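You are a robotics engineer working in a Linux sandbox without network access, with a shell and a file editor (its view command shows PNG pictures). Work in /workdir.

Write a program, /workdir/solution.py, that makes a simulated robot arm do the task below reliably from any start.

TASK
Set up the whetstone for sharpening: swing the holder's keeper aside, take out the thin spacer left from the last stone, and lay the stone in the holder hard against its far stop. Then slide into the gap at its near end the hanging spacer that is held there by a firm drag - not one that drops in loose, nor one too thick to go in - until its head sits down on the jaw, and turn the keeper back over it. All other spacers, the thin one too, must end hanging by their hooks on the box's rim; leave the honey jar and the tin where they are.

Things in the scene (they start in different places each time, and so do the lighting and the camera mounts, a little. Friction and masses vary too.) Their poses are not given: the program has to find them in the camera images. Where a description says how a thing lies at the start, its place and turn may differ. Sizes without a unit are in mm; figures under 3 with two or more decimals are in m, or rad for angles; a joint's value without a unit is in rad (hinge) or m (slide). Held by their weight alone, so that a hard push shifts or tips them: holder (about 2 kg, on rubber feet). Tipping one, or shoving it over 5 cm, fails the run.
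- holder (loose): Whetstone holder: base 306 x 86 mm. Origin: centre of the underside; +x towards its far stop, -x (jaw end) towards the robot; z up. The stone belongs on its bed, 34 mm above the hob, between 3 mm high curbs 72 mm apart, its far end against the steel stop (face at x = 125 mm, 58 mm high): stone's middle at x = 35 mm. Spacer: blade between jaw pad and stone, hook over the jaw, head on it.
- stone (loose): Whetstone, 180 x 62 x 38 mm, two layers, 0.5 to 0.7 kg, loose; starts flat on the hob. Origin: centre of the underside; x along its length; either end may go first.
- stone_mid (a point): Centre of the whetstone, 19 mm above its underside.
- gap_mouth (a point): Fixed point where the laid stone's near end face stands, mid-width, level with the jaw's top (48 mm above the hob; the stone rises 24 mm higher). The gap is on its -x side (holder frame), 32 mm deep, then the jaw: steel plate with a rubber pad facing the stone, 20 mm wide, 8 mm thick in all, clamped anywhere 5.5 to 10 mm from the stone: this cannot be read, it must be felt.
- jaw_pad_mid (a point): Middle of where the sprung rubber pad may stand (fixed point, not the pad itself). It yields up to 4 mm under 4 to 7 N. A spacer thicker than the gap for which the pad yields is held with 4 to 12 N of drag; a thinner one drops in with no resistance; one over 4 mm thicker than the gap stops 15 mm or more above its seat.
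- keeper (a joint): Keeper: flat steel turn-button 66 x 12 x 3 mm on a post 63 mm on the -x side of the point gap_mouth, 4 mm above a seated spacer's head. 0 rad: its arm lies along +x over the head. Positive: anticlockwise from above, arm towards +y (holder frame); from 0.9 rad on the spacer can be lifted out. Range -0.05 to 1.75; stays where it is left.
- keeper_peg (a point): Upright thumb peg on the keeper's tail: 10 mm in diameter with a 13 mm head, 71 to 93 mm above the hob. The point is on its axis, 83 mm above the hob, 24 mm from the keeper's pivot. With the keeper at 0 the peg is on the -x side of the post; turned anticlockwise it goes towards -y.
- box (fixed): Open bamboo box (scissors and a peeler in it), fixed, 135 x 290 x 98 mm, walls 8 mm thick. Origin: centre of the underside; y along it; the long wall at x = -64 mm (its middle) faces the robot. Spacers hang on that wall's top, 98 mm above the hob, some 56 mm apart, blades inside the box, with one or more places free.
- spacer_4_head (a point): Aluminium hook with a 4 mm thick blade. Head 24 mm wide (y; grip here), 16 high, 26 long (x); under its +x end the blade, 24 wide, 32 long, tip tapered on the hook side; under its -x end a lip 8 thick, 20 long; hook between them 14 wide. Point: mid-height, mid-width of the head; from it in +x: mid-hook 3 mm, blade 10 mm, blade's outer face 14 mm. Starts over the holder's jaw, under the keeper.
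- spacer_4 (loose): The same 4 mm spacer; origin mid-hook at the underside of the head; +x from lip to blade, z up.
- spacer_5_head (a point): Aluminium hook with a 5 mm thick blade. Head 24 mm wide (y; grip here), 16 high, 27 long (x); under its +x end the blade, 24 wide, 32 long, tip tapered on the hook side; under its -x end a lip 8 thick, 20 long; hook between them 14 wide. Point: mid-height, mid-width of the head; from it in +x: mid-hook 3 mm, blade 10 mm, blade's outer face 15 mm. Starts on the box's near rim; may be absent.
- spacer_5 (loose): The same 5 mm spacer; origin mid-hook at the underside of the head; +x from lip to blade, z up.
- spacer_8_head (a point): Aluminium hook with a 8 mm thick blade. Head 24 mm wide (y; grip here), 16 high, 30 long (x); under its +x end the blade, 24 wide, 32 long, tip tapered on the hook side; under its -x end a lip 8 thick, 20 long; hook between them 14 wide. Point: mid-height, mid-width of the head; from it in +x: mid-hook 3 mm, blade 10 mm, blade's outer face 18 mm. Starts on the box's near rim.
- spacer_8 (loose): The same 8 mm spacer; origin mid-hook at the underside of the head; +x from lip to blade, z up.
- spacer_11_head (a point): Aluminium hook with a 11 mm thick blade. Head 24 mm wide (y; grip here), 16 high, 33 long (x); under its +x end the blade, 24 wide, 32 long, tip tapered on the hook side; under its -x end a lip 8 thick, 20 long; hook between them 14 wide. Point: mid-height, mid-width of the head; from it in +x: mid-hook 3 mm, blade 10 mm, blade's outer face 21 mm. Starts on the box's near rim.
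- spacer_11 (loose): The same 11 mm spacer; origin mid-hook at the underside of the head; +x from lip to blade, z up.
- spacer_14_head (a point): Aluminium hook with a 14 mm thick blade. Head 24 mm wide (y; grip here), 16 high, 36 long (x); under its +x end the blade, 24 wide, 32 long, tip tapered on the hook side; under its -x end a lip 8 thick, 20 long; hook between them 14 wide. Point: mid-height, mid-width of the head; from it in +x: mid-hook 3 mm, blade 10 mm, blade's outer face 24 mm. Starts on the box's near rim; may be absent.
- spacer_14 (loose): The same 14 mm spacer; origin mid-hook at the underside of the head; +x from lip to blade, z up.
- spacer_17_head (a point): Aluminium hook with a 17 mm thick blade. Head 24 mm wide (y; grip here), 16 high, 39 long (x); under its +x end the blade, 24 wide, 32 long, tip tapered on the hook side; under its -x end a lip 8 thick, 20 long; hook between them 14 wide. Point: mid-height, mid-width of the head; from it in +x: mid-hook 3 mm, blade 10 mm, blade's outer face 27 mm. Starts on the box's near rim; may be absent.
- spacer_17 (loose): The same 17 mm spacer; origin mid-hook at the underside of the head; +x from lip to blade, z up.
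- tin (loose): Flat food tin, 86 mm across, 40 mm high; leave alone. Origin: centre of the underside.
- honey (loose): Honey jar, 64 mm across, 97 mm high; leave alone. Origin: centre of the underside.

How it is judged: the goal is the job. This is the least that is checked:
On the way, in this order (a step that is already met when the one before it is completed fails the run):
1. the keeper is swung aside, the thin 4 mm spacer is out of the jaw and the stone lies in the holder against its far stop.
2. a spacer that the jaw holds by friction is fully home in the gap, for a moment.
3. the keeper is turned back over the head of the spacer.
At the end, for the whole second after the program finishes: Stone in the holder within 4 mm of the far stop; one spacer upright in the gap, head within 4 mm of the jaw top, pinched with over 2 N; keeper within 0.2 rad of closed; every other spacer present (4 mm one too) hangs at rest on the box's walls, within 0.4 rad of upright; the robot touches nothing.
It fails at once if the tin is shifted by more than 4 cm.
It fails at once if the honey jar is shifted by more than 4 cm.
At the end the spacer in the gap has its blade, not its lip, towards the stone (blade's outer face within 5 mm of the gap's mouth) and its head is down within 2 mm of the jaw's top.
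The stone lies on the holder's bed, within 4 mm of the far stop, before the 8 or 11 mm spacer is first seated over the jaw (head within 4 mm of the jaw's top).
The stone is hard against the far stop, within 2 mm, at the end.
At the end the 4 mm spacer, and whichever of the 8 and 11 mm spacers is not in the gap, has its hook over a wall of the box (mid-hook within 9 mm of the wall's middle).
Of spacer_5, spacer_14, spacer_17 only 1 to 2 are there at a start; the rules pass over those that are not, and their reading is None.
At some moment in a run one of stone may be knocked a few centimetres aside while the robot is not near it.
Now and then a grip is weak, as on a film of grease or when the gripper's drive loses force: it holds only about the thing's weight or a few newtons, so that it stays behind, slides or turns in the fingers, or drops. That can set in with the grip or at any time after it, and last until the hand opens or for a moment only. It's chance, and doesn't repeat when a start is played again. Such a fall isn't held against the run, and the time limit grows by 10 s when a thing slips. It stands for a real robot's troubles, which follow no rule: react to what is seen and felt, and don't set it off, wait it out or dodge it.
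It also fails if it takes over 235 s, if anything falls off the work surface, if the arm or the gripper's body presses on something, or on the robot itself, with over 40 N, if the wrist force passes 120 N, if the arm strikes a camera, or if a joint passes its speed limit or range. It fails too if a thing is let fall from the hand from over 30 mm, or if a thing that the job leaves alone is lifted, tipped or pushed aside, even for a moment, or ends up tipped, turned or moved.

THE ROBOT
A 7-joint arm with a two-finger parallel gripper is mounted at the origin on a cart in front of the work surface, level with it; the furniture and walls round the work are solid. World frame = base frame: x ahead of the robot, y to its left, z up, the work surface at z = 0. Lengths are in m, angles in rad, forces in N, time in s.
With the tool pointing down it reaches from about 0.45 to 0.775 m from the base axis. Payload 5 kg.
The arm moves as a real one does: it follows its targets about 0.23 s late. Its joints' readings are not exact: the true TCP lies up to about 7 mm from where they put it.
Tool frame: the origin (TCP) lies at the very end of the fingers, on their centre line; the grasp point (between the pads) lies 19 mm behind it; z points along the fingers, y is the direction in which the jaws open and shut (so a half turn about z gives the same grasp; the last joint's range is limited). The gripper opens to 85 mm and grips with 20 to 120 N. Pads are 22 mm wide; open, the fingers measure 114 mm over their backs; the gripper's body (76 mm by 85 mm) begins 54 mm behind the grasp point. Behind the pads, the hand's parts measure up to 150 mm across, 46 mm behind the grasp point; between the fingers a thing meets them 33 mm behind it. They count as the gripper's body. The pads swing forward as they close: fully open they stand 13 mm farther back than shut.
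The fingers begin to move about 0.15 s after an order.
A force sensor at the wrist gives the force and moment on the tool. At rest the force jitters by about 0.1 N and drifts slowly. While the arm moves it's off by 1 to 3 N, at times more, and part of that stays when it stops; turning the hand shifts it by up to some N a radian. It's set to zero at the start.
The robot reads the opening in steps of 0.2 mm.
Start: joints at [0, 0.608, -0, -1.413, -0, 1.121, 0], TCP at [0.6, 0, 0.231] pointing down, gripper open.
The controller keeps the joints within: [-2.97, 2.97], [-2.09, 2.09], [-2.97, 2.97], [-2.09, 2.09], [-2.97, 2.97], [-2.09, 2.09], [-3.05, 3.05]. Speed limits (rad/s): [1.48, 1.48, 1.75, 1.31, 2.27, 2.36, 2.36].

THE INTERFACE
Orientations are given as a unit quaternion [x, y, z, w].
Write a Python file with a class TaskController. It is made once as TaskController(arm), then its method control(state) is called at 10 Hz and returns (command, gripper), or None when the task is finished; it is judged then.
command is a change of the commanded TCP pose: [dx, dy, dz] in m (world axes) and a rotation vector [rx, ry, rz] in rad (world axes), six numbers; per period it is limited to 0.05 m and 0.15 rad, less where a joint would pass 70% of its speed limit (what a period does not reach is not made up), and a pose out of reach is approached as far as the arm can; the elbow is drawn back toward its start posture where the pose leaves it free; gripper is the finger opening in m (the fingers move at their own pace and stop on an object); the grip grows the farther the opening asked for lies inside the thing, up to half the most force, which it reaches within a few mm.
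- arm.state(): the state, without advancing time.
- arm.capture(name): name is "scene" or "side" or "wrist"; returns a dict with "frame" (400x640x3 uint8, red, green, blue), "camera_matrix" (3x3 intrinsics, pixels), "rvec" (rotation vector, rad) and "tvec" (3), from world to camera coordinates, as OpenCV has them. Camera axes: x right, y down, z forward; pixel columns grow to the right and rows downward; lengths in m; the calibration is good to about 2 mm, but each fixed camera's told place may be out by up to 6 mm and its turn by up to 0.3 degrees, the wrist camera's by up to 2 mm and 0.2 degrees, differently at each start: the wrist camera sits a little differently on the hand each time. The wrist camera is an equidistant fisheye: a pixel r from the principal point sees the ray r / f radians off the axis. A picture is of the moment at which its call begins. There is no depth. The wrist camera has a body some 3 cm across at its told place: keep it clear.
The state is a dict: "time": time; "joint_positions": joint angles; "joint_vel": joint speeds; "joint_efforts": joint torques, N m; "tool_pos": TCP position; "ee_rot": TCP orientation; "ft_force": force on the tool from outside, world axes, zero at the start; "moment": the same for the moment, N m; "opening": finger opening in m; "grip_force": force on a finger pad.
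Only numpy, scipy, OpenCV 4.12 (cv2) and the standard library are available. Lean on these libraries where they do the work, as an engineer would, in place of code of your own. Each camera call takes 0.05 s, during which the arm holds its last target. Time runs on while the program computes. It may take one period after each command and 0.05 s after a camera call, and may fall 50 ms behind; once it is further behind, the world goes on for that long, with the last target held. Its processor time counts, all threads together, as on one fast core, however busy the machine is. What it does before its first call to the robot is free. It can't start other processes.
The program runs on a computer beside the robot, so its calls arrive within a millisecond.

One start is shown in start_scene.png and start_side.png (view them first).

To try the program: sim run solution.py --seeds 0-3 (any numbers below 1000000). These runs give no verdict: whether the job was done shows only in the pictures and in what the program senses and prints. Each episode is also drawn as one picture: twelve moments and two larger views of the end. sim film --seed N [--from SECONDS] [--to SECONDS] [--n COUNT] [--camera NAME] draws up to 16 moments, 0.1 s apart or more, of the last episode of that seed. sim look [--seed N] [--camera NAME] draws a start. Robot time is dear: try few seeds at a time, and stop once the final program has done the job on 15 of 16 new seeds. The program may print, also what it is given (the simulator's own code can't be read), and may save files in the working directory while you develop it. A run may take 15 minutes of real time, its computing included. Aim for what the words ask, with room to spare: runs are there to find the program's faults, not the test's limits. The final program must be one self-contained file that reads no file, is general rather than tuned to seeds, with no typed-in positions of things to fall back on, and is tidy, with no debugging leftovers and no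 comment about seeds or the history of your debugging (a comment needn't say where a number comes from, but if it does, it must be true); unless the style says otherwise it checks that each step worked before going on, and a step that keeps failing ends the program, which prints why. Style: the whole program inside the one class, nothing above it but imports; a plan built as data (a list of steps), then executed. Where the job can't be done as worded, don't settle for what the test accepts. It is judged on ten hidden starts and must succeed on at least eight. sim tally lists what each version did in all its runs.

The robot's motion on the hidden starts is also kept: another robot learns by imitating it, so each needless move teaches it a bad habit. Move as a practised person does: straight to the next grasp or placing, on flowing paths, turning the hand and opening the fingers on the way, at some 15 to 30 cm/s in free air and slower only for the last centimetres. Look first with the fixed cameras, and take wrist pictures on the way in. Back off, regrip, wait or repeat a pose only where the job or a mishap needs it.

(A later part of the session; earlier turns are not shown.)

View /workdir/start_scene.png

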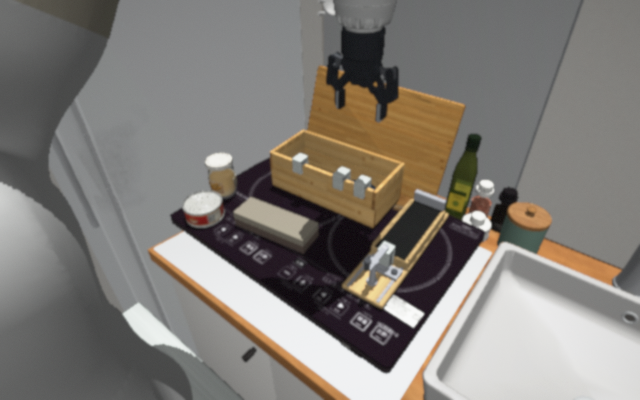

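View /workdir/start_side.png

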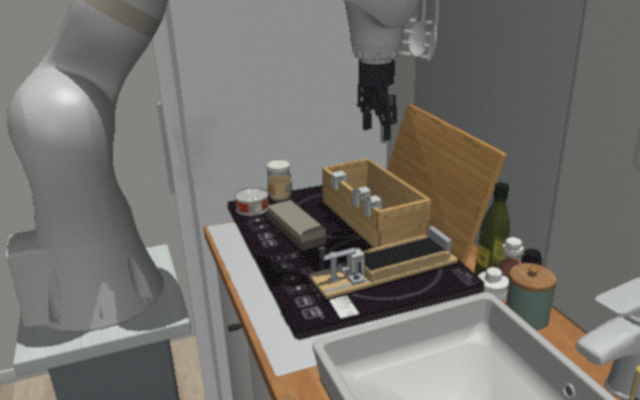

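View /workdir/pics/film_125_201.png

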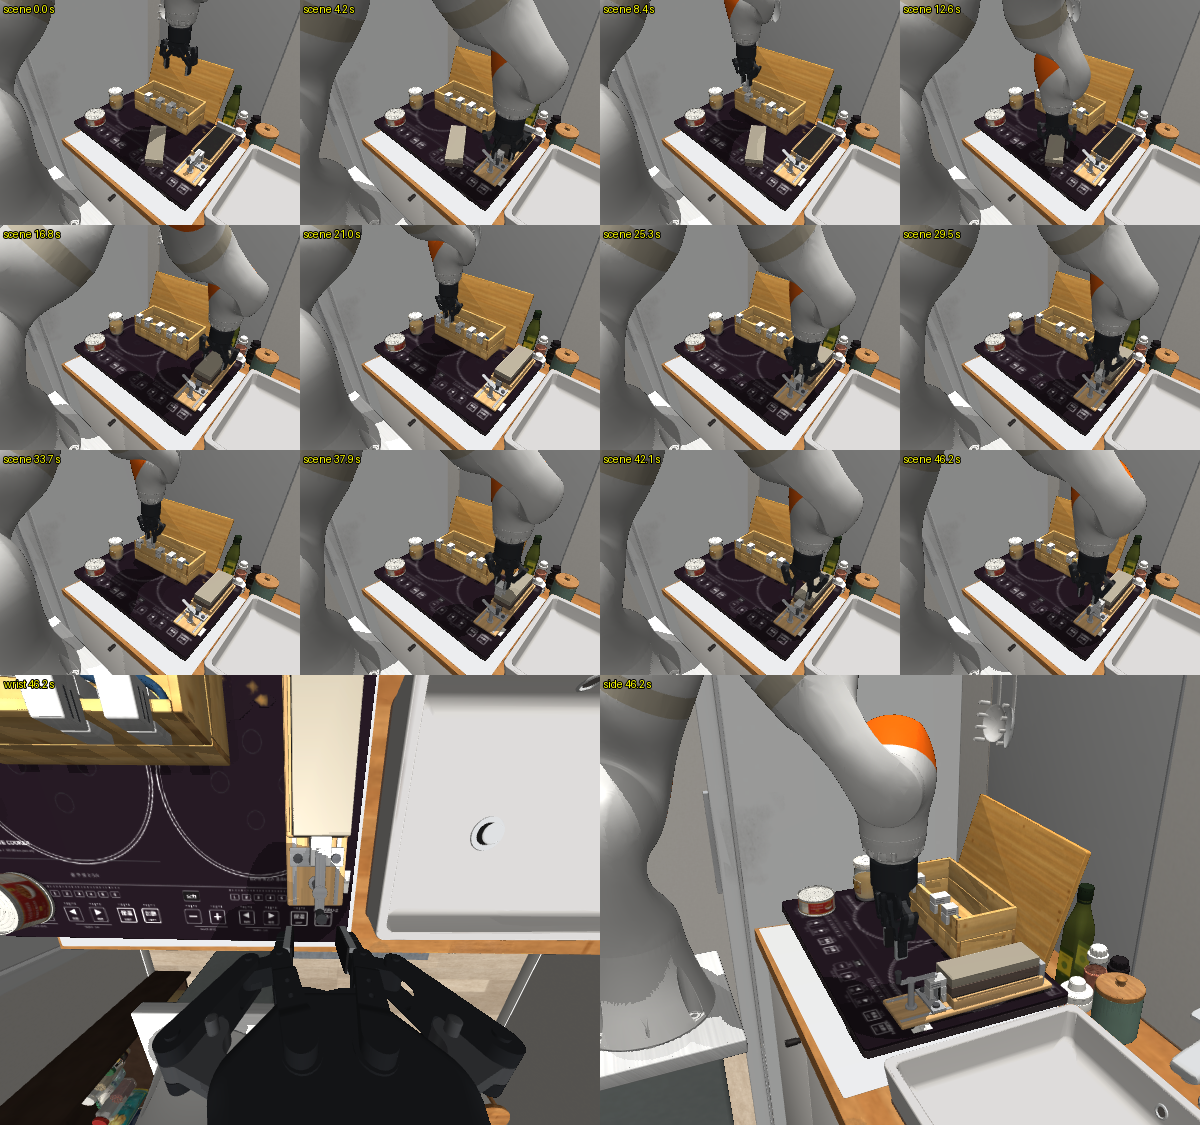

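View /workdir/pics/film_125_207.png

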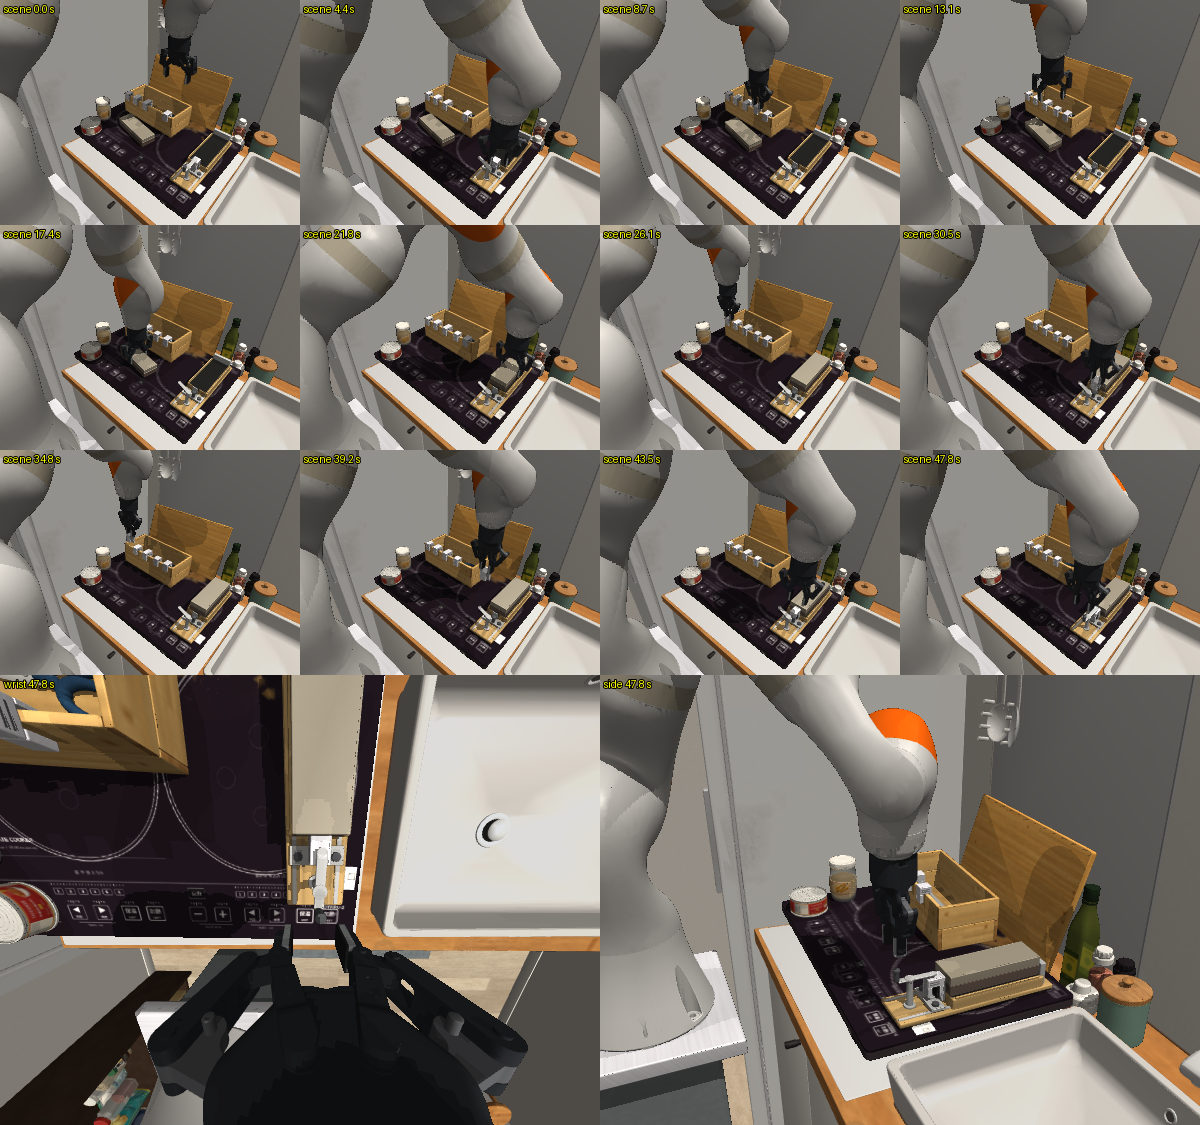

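```bash
cd /workdir && cat > ends.py <<'E'
import cv2,sys,glob,numpy as np
rows=[]
for s in sys.argv[1:]:
    f=sorted(glob.glob(f'pics/film_*_{s}.png'),key=lambda x:int(x.split('_')[1]))[-1]
    im=cv2.imread(f)
    a=cv2.resize(im[775:935,250:390],(280,320),interpolation=cv2.INTER_CUBIC)
    b=cv2.resize(im[830:1050,770:1080],(451,320),interpolation=cv2.INTER_CUBIC)
    c=cv2.resize(im[490:630,970:1160],(434,320),interpolation=cv2.INTER_CUBIC)
    r=np.hstack([a,b,c]); cv2.putText(r,s,(5,25),0,0.9,(0,255,255),2); rows.append(r)
h=len(rows)//2
cv2.imwrite('b.png',np.hstack([np.vstack(rows[:h]),np.vstack(rows[h:])]))
E
python ends.py 200 202 203 204 205 206; cp b.png b1.png; sim run solution.py --seeds 208-215
```

View /workdir/b1.png

```text
seed 208: ran (30.14 s, 0.39 s of it while the program computed)
  peaks (forces smoothed over 0.04 s; joint_speed as a share of its limit): {'wrist_N': 30.64, 'joint_speed': 0.39}
  printed:
    24.8 s: the 8 mm spacer went down to 0.8 mm over the jaw with 5.2 N of drag
    28.8 s: done, stone -0.7 mm from the stop, keeper at -0.03 rad
seed 209: ran (31.54 s, 0.44 s of it while the program computed)
  peaks (forces smoothed over 0.04 s; joint_speed as a share of its limit): {'wrist_N': 32.66, 'joint_speed': 0.42}
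  printed:
    26.2 s: the 8 mm spacer went down to -0.2 mm over the jaw with 6.3 N of drag
    30.2 s: done, stone 0.0 mm from the stop, keeper at 0.01 rad
seed 210: ran (58.38 s, 0.38 s of it while the program computed)
  peaks (forces smoothed over 0.04 s; joint_speed as a share of its limit): {'wrist_N': 31.25, 'joint_speed': 0.46}
  printed:
    8.1 s: the 4 mm spacer has shifted in the fingers
    24.0 s: fit a spacer: the stone has left its place
    43.0 s: the 8 mm spacer went down to -1.4 mm over the jaw with -0.0 N of drag
    53.0 s: the 11 mm spacer went down to -0.3 mm over the jaw with 5.3 N of drag
    57.1 s: done, stone -1.4 mm from the stop, keeper at 0.02 rad
seed 211: ran (47.2 s, 0.3 s of it while the program computed)
  peaks (forces smoothed over 0.04 s; joint_speed as a share of its limit): {'wrist_N': 31.72, 'joint_speed': 0.39}
  printed:
    23.4 s: fit a spacer: the stone has left its place
    41.9 s: the 8 mm spacer went down to -0.6 mm over the jaw with 6.2 N of drag
    45.9 s: done, stone -0.9 mm from the stop, keeper at -0.02 rad
seed 212: ran (28.99 s, 0.24 s of it while the program computed)
  peaks (forces smoothed over 0.04 s; joint_speed as a share of its limit): {'wrist_N': 31.46, 'joint_speed': 0.46}
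  printed:
    23.7 s: the 8 mm spacer went down to -1.7 mm over the jaw with 5.4 N of drag
    27.7 s: done, stone -0.5 mm from the stop, keeper at 0.06 rad
seed 213: ran (30.18 s, 0.23 s of it while the program computed)
  peaks (forces smoothed over 0.04 s; joint_speed as a share of its limit): {'wrist_N': 34.09, 'joint_speed': 0.43}
  printed:
    24.8 s: the 8 mm spacer went down to 1.2 mm over the jaw with 4.3 N of drag
    28.9 s: done, stone -1.4 mm from the stop, keeper at 0.01 rad
seed 214: ran (42.07 s, 0.22 s of it while the program computed)
  peaks (forces smoothed over 0.04 s; joint_speed as a share of its limit): {'wrist_N': 32.84, 'joint_speed': 0.42}
  printed:
    26.4 s: the 8 mm spacer went down to -0.8 mm over the jaw with 3.5 N of drag
    36.7 s: the 11 mm spacer went down to -1.2 mm over the jaw with 6.6 N of drag
    40.8 s: done, stone -0.1 mm from the stop, keeper at -0.01 rad
seed 215: ran (42.44 s, 0.24 s of it while the program computed)
  peaks (forces smoothed over 0.04 s; joint_speed as a share of its limit): {'wrist_N': 29.54, 'joint_speed': 0.38}
  printed:
    27.2 s: the 8 mm spacer went down to 0.6 mm over the jaw with 0.1 N of drag
    37.1 s: the 11 mm spacer went down to 0.7 mm over the jaw with 6.6 N of drag
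    41.1 s: done, stone -1.9 mm from the stop, keeper at -0.01 rad
seed 208 drawn, picture: /workdir/pics/film_133_208.png
seed 209 drawn, picture: /workdir/pics/film_133_209.png
seed 210 drawn, picture: /workdir/pics/film_133_210.png
seed 211 drawn, picture: /workdir/pics/film_133_211.png
seed 212 drawn, picture: /workdir/pics/film_133_212.png
seed 213 drawn, picture: /workdir/pics/film_133_213.png
seed 214 drawn, picture: /workdir/pics/film_133_214.png
seed 215 drawn, picture: /workdir/pics/film_133_215.png
8 run
```

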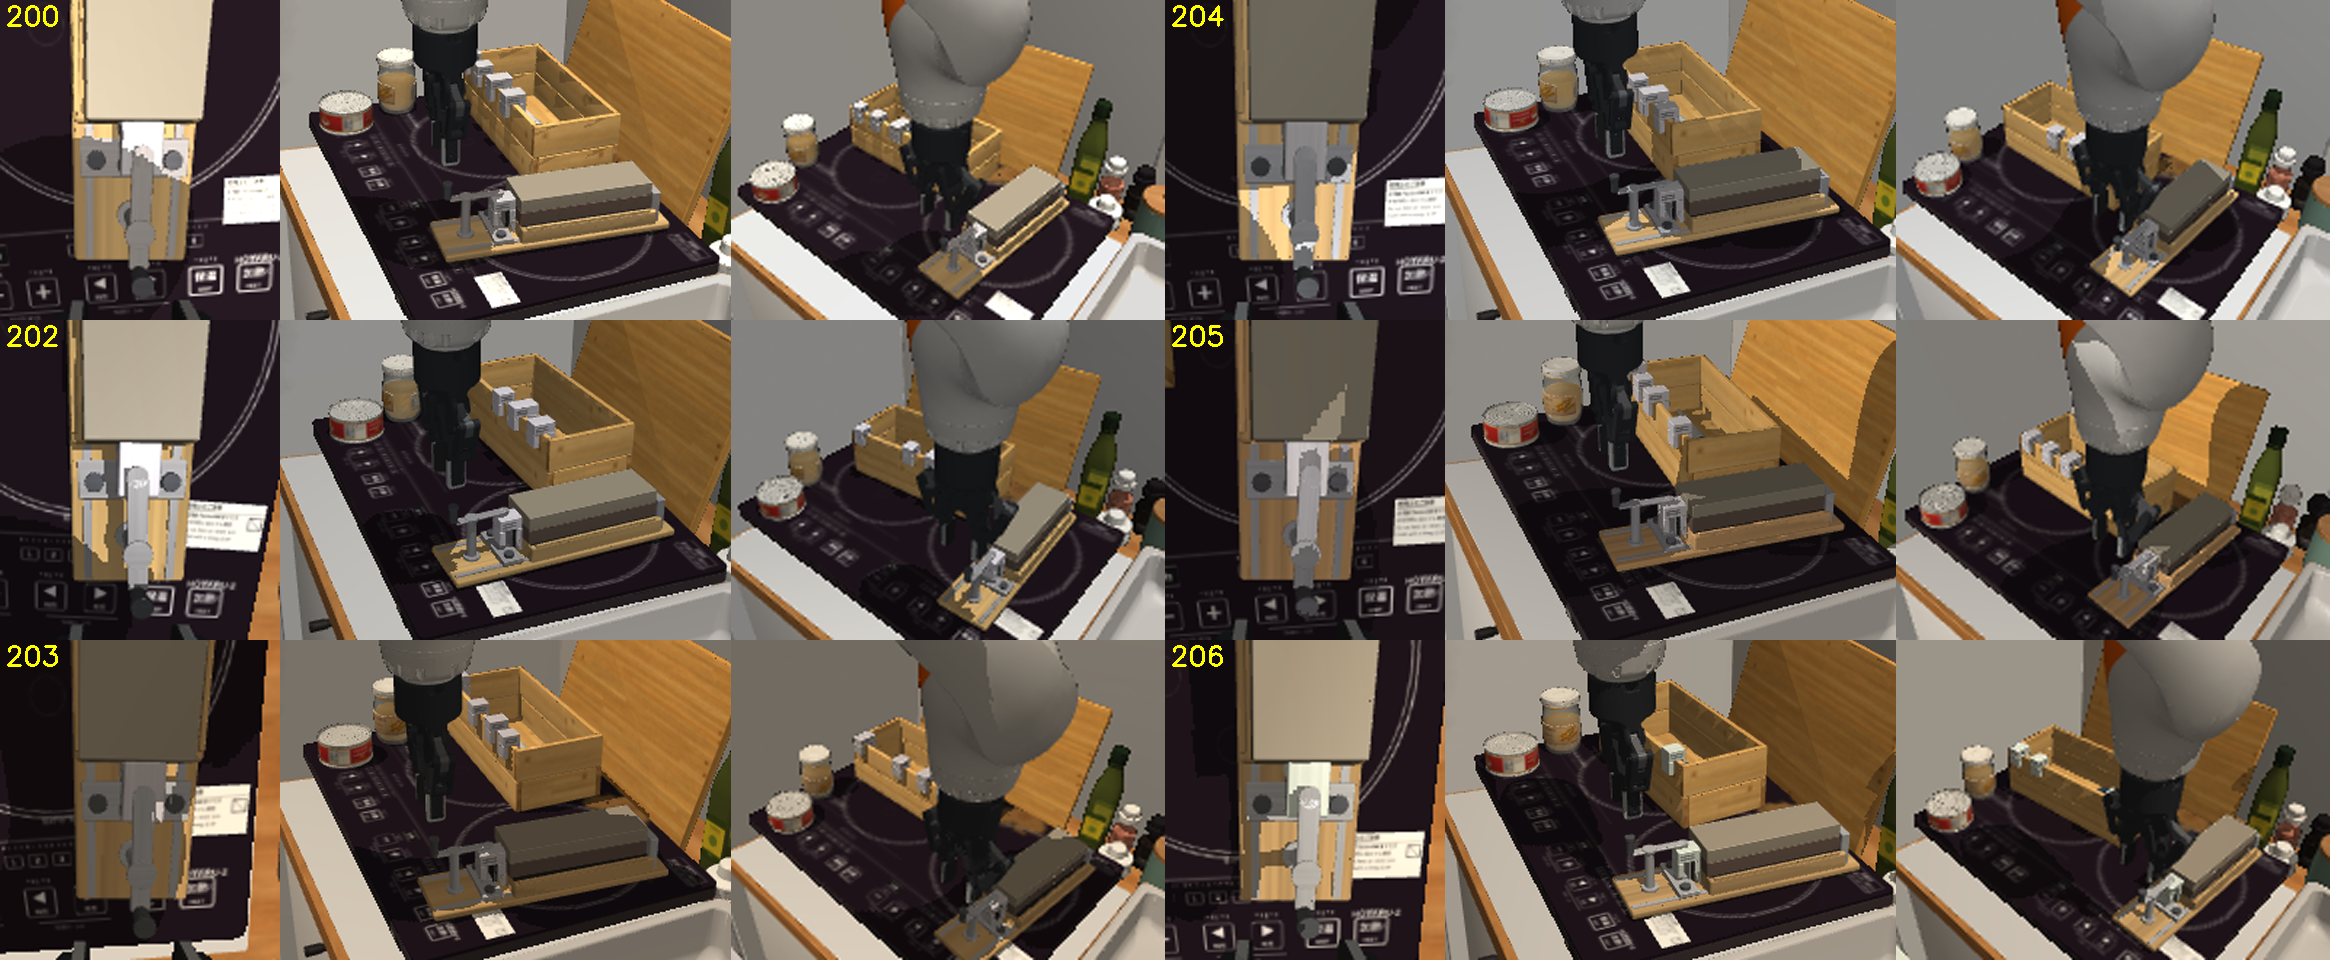

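```bash
cd /workdir && python ends.py 208 209 210 211 212 213 214 215; sim tally | tail -25
```

View /workdir/b.png

```text
versions 1-9: 73 runs
version 10, dev.py: 2 runs, on seeds 7,37; peak wrist force 38 N, highest fall 1 mm, largest shift of a thing to be left alone 0 mm
version 11, dev.py: 4 runs, on seeds 0,13-15; peak wrist force 133 N, highest fall 64 mm, largest shift of a thing to be left alone 0 mm
version 12, dev.py: 4 runs, on seeds 13-16; peak wrist force 38 N, highest fall 74 mm, largest shift of a thing to be left alone 0 mm
version 13, dev.py: 4 runs, on seeds 13-16; peak wrist force 126 N, highest fall 61 mm, largest shift of a thing to be left alone 0 mm
version 14, dev.py: 4 runs, on seeds 15,100-102; peak wrist force 32 N, highest fall 53 mm, largest shift of a thing to be left alone 0 mm
version 15, dev.py: 4 runs, on seeds 100-103; peak wrist force 32 N, highest fall 59 mm, largest shift of a thing to be left alone 0 mm
version 16, dev.py: 3 runs, on seeds 100-101,103; peak wrist force 122 N, highest fall 1 mm, largest shift of a thing to be left alone 0 mm
version 17, dev.py: 4 runs, on seeds 101,104-106; peak wrist force 52 N, highest fall 1 mm, largest shift of a thing to be left alone 0 mm
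version 18, dev.py: 4 runs, on seeds 101,104-105,107; peak wrist force 36 N, highest fall 13 mm, largest shift of a thing to be left alone 0 mm
version 19, dev.py: 3 runs, on seeds 101,104,107; peak wrist force 35 N, highest fall 3 mm, largest shift of a thing to be left alone 0 mm
version 20, dev.py: 8 runs, on seeds 108-115; peak wrist force 56 N, highest fall 1 mm, largest shift of a thing to be left alone 0 mm
version 21, solution.py as it stands: 16 runs, on seeds 200-215; peak wrist force 48 N, highest fall 1 mm, largest shift of a thing to be left alone 0 mm
```

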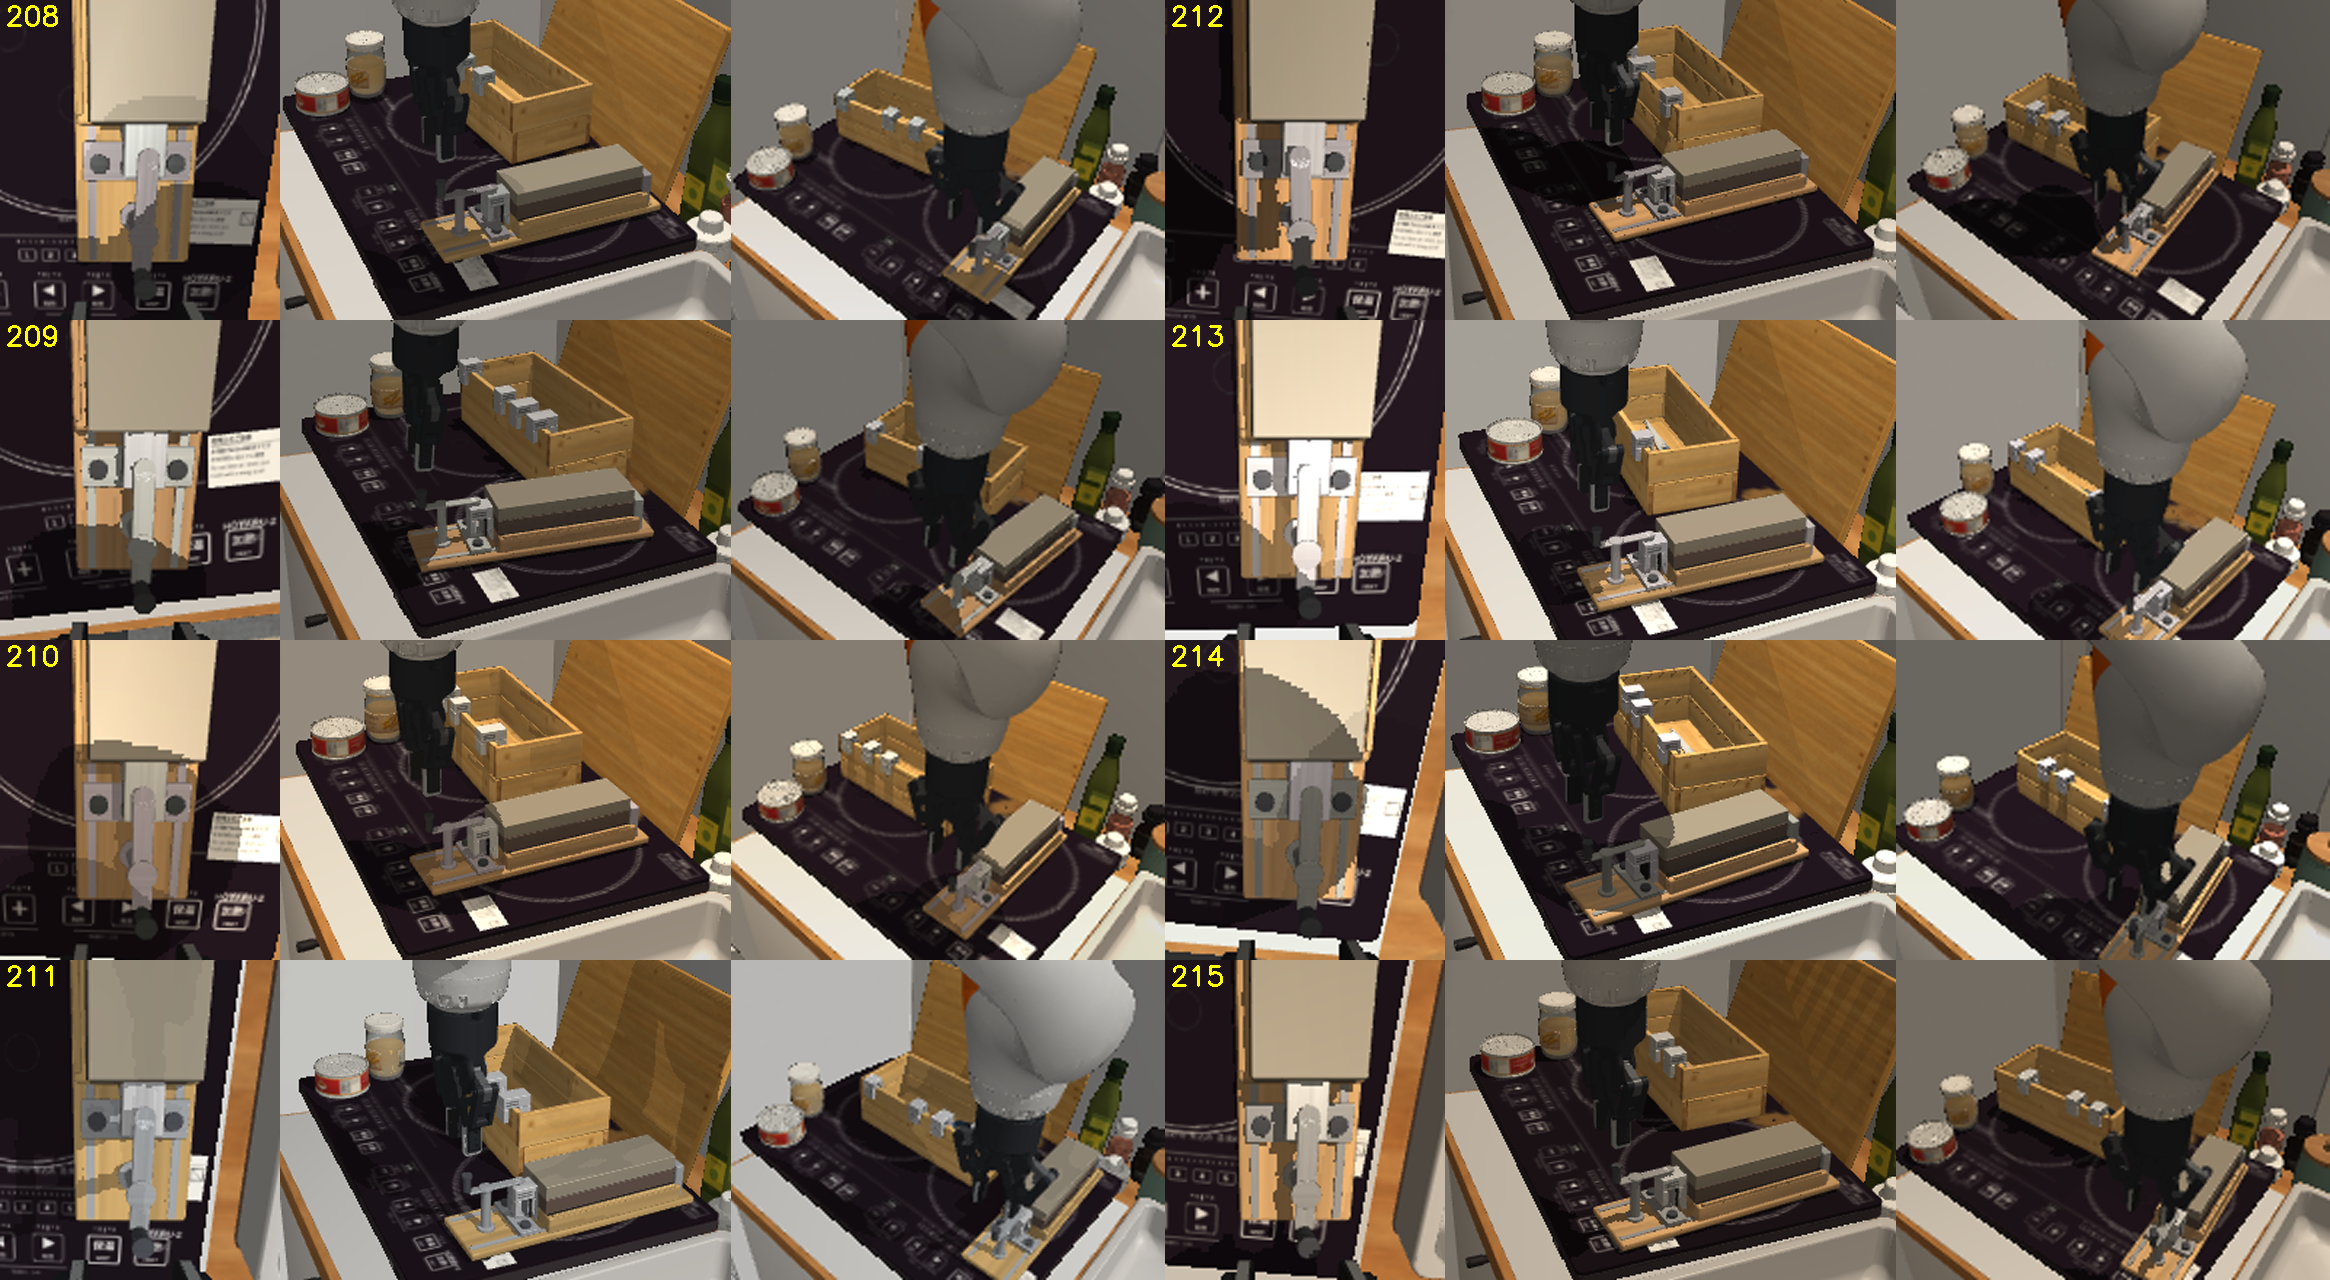

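```bash
cd /workdir && for s in 202 210 211; do sim film --seed $s --from 17.5 --to 23.5 --n 4 --camera side; done; ls -t pics | head -4
```

```text
picture: /workdir/pics/part_8_202.png
picture: /workdir/pics/part_9_210.png
picture: /workdir/pics/part_10_211.png
part_10_211.png
part_9_210.png
part_8_202.png
film_133_215.png
```

```bash
cd /workdir && python -c "
import cv2,numpy as np
ims=[cv2.imread('pics/'+f) for f in ('part_8_202.png','part_9_210.png','part_10_211.png')]
print([i.shape for i in ims])
cv2.imwrite('b.png',np.vstack(ims))"
```

View /workdir/b.png

```text
[(900, 1200, 3), (900, 1200, 3), (900, 1200, 3)]
```

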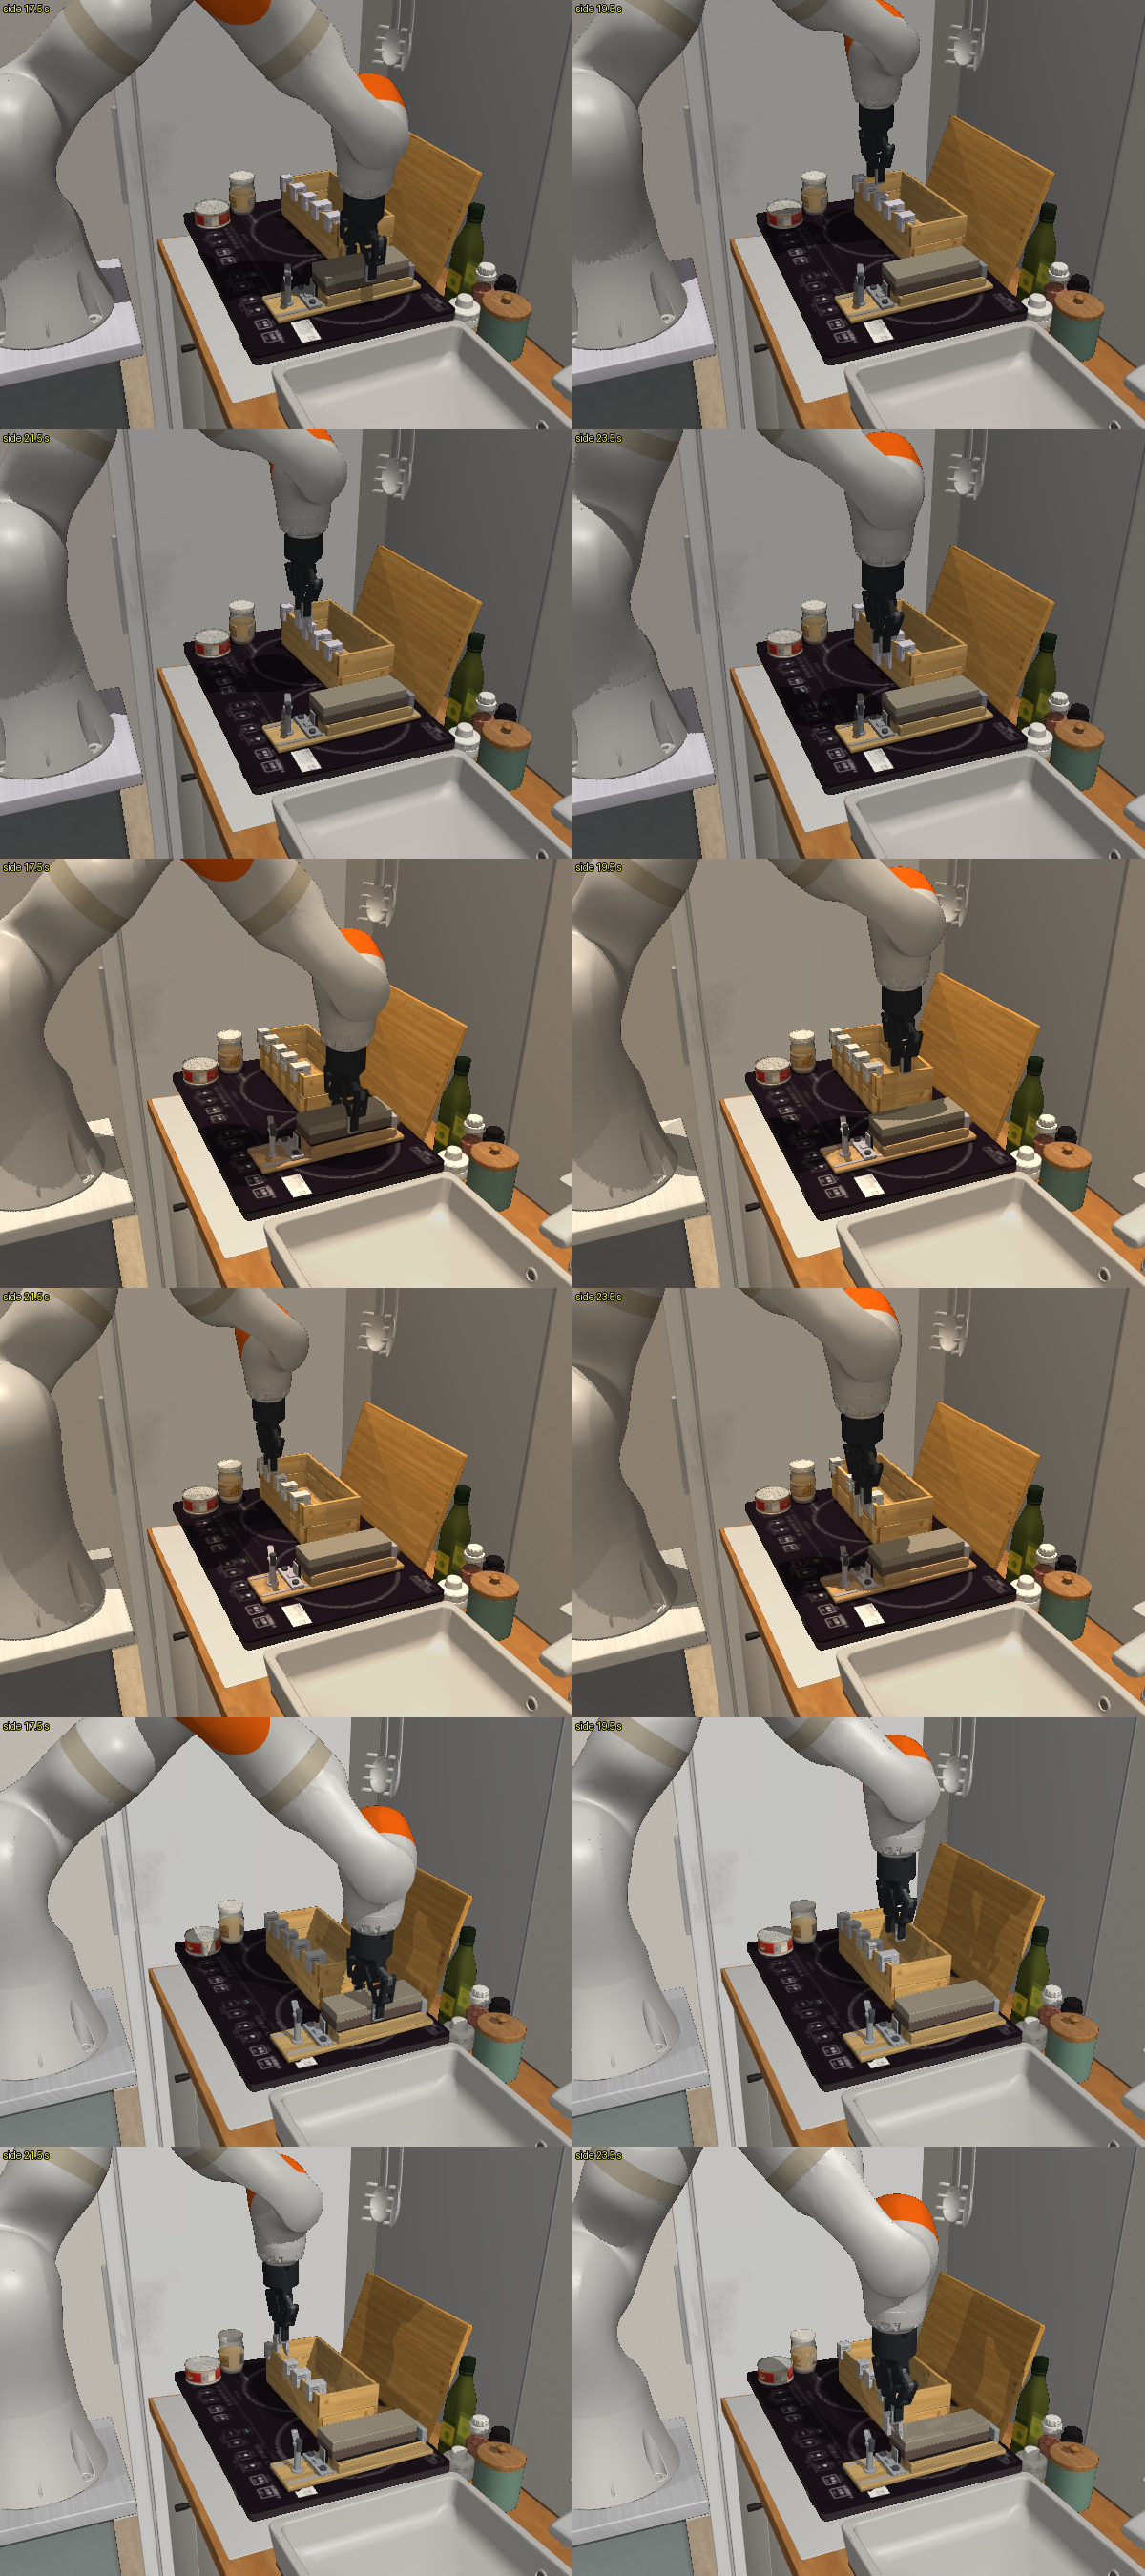

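```bash
cd /workdir && python -c "
import cv2,numpy as np
rows=[]
for f in ('part_8_202.png','part_9_210.png','part_10_211.png'):
    im=cv2.imread('pics/'+f)
    a=im[:450,600:][240:350,290:460]; b=im[450:,:600][240:350,290:460]; c=im[450:,600:][240:350,290:460]
    rows.append(cv2.resize(np.hstack([a,b,np.clip(cv2.absdiff(a,b).astype(int)*4,0,255).astype('uint8'),np.clip(cv2.absdiff(a,c).astype(int)*4,0,255).astype('uint8')]),None,fx=3,fy=3,interpolation=cv2.INTER_NEAREST))
cv2.imwrite('b.png',np.vstack(rows))"
```

View /workdir/b.png

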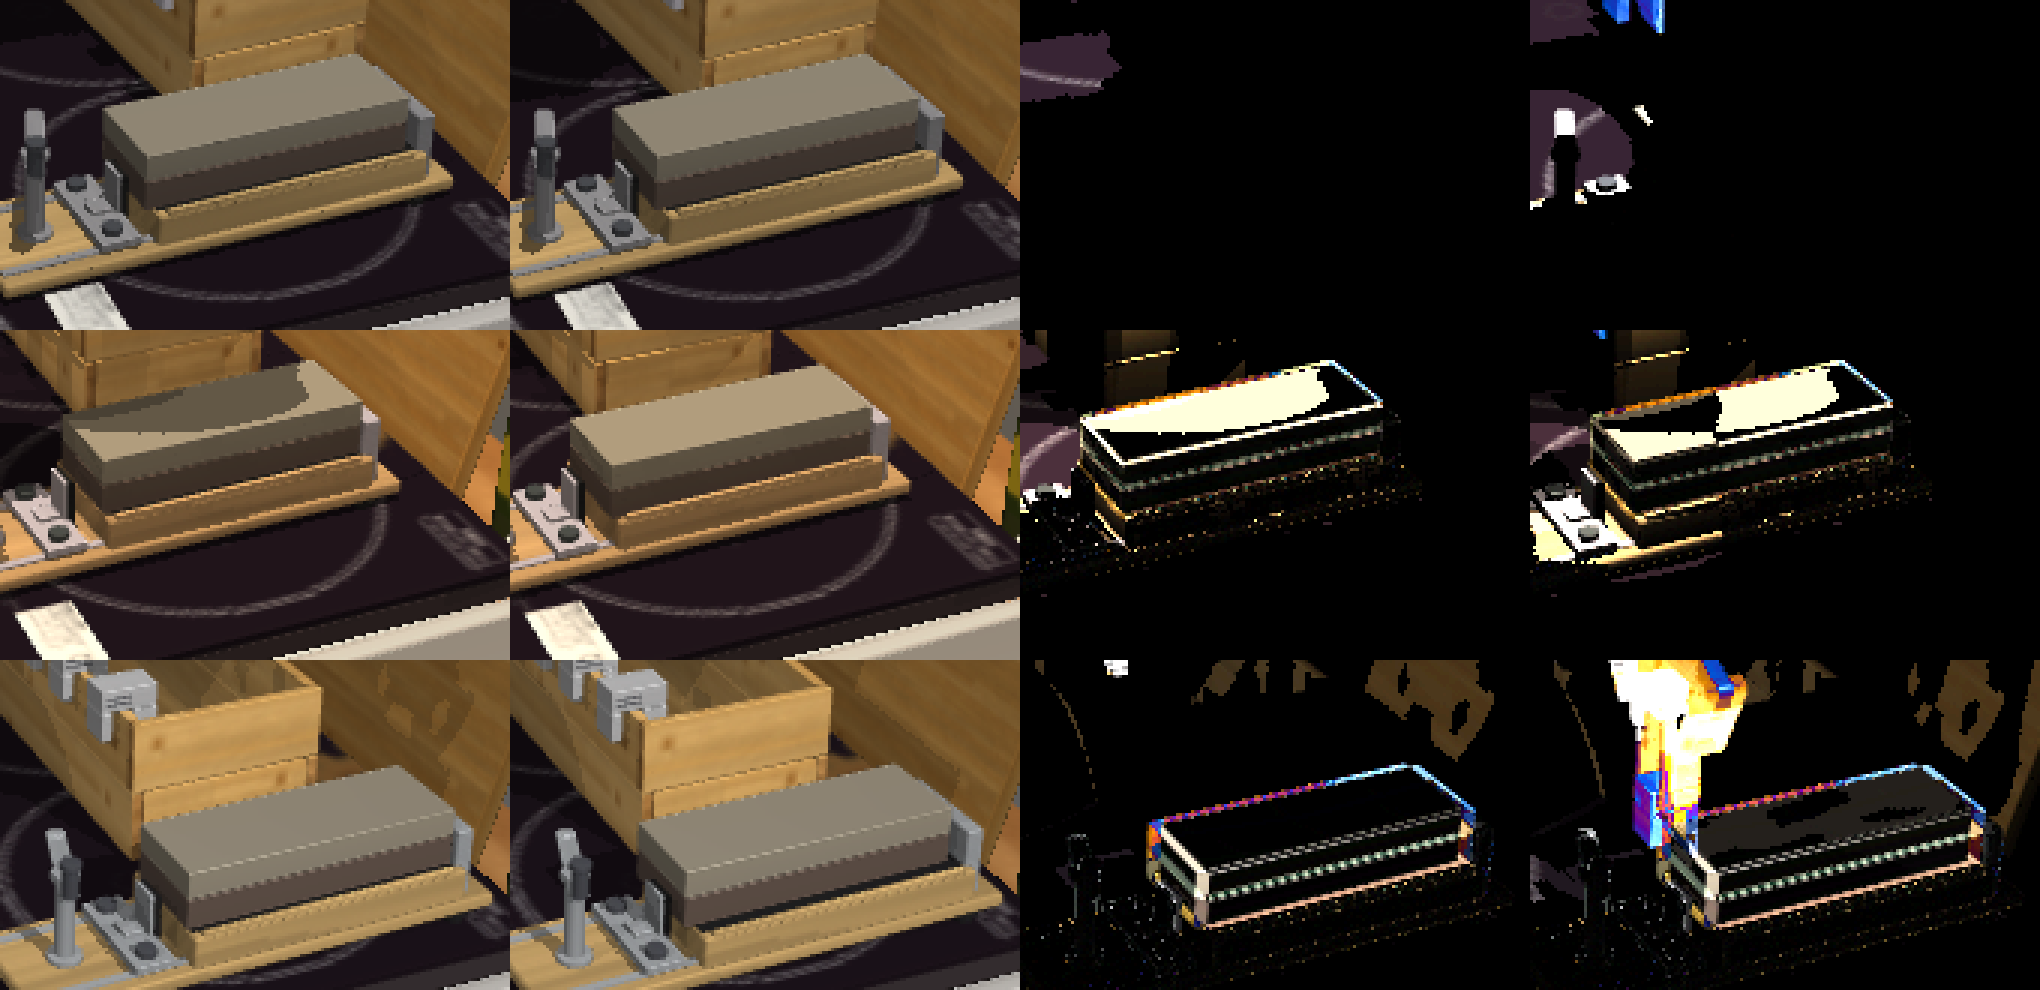

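```bash
cd /workdir && f=$(sim film --seed 202 --from 18.0 --to 19.5 --n 4 --camera side | sed 's/picture: //') && python -c "
import cv2,numpy as np
im=cv2.imread('$f')
t=[im[y:y+450,x:x+600][240:350,290:460] for y in (0,450) for x in (0,600)]
d=[np.clip(cv2.absdiff(a,t[-1]).astype(int)*4,0,255).astype('uint8') for a in t]
cv2.imwrite('b.png',cv2.resize(np.vstack([np.hstack(t),np.hstack(d)]),None,fx=3,fy=3,interpolation=cv2.INTER_NEAREST))"
```

View /workdir/b.png

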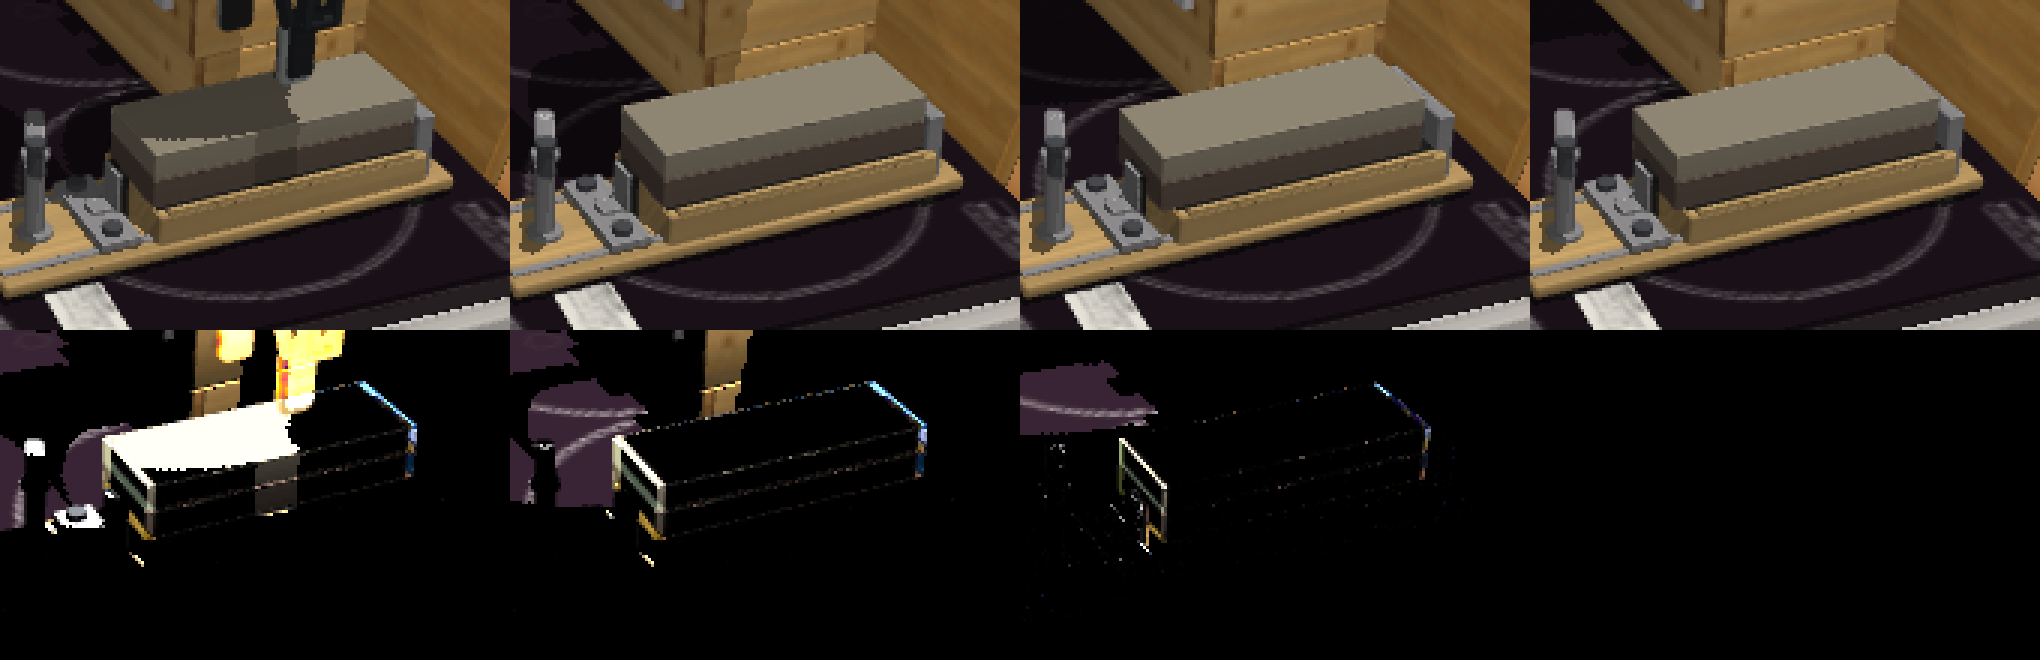

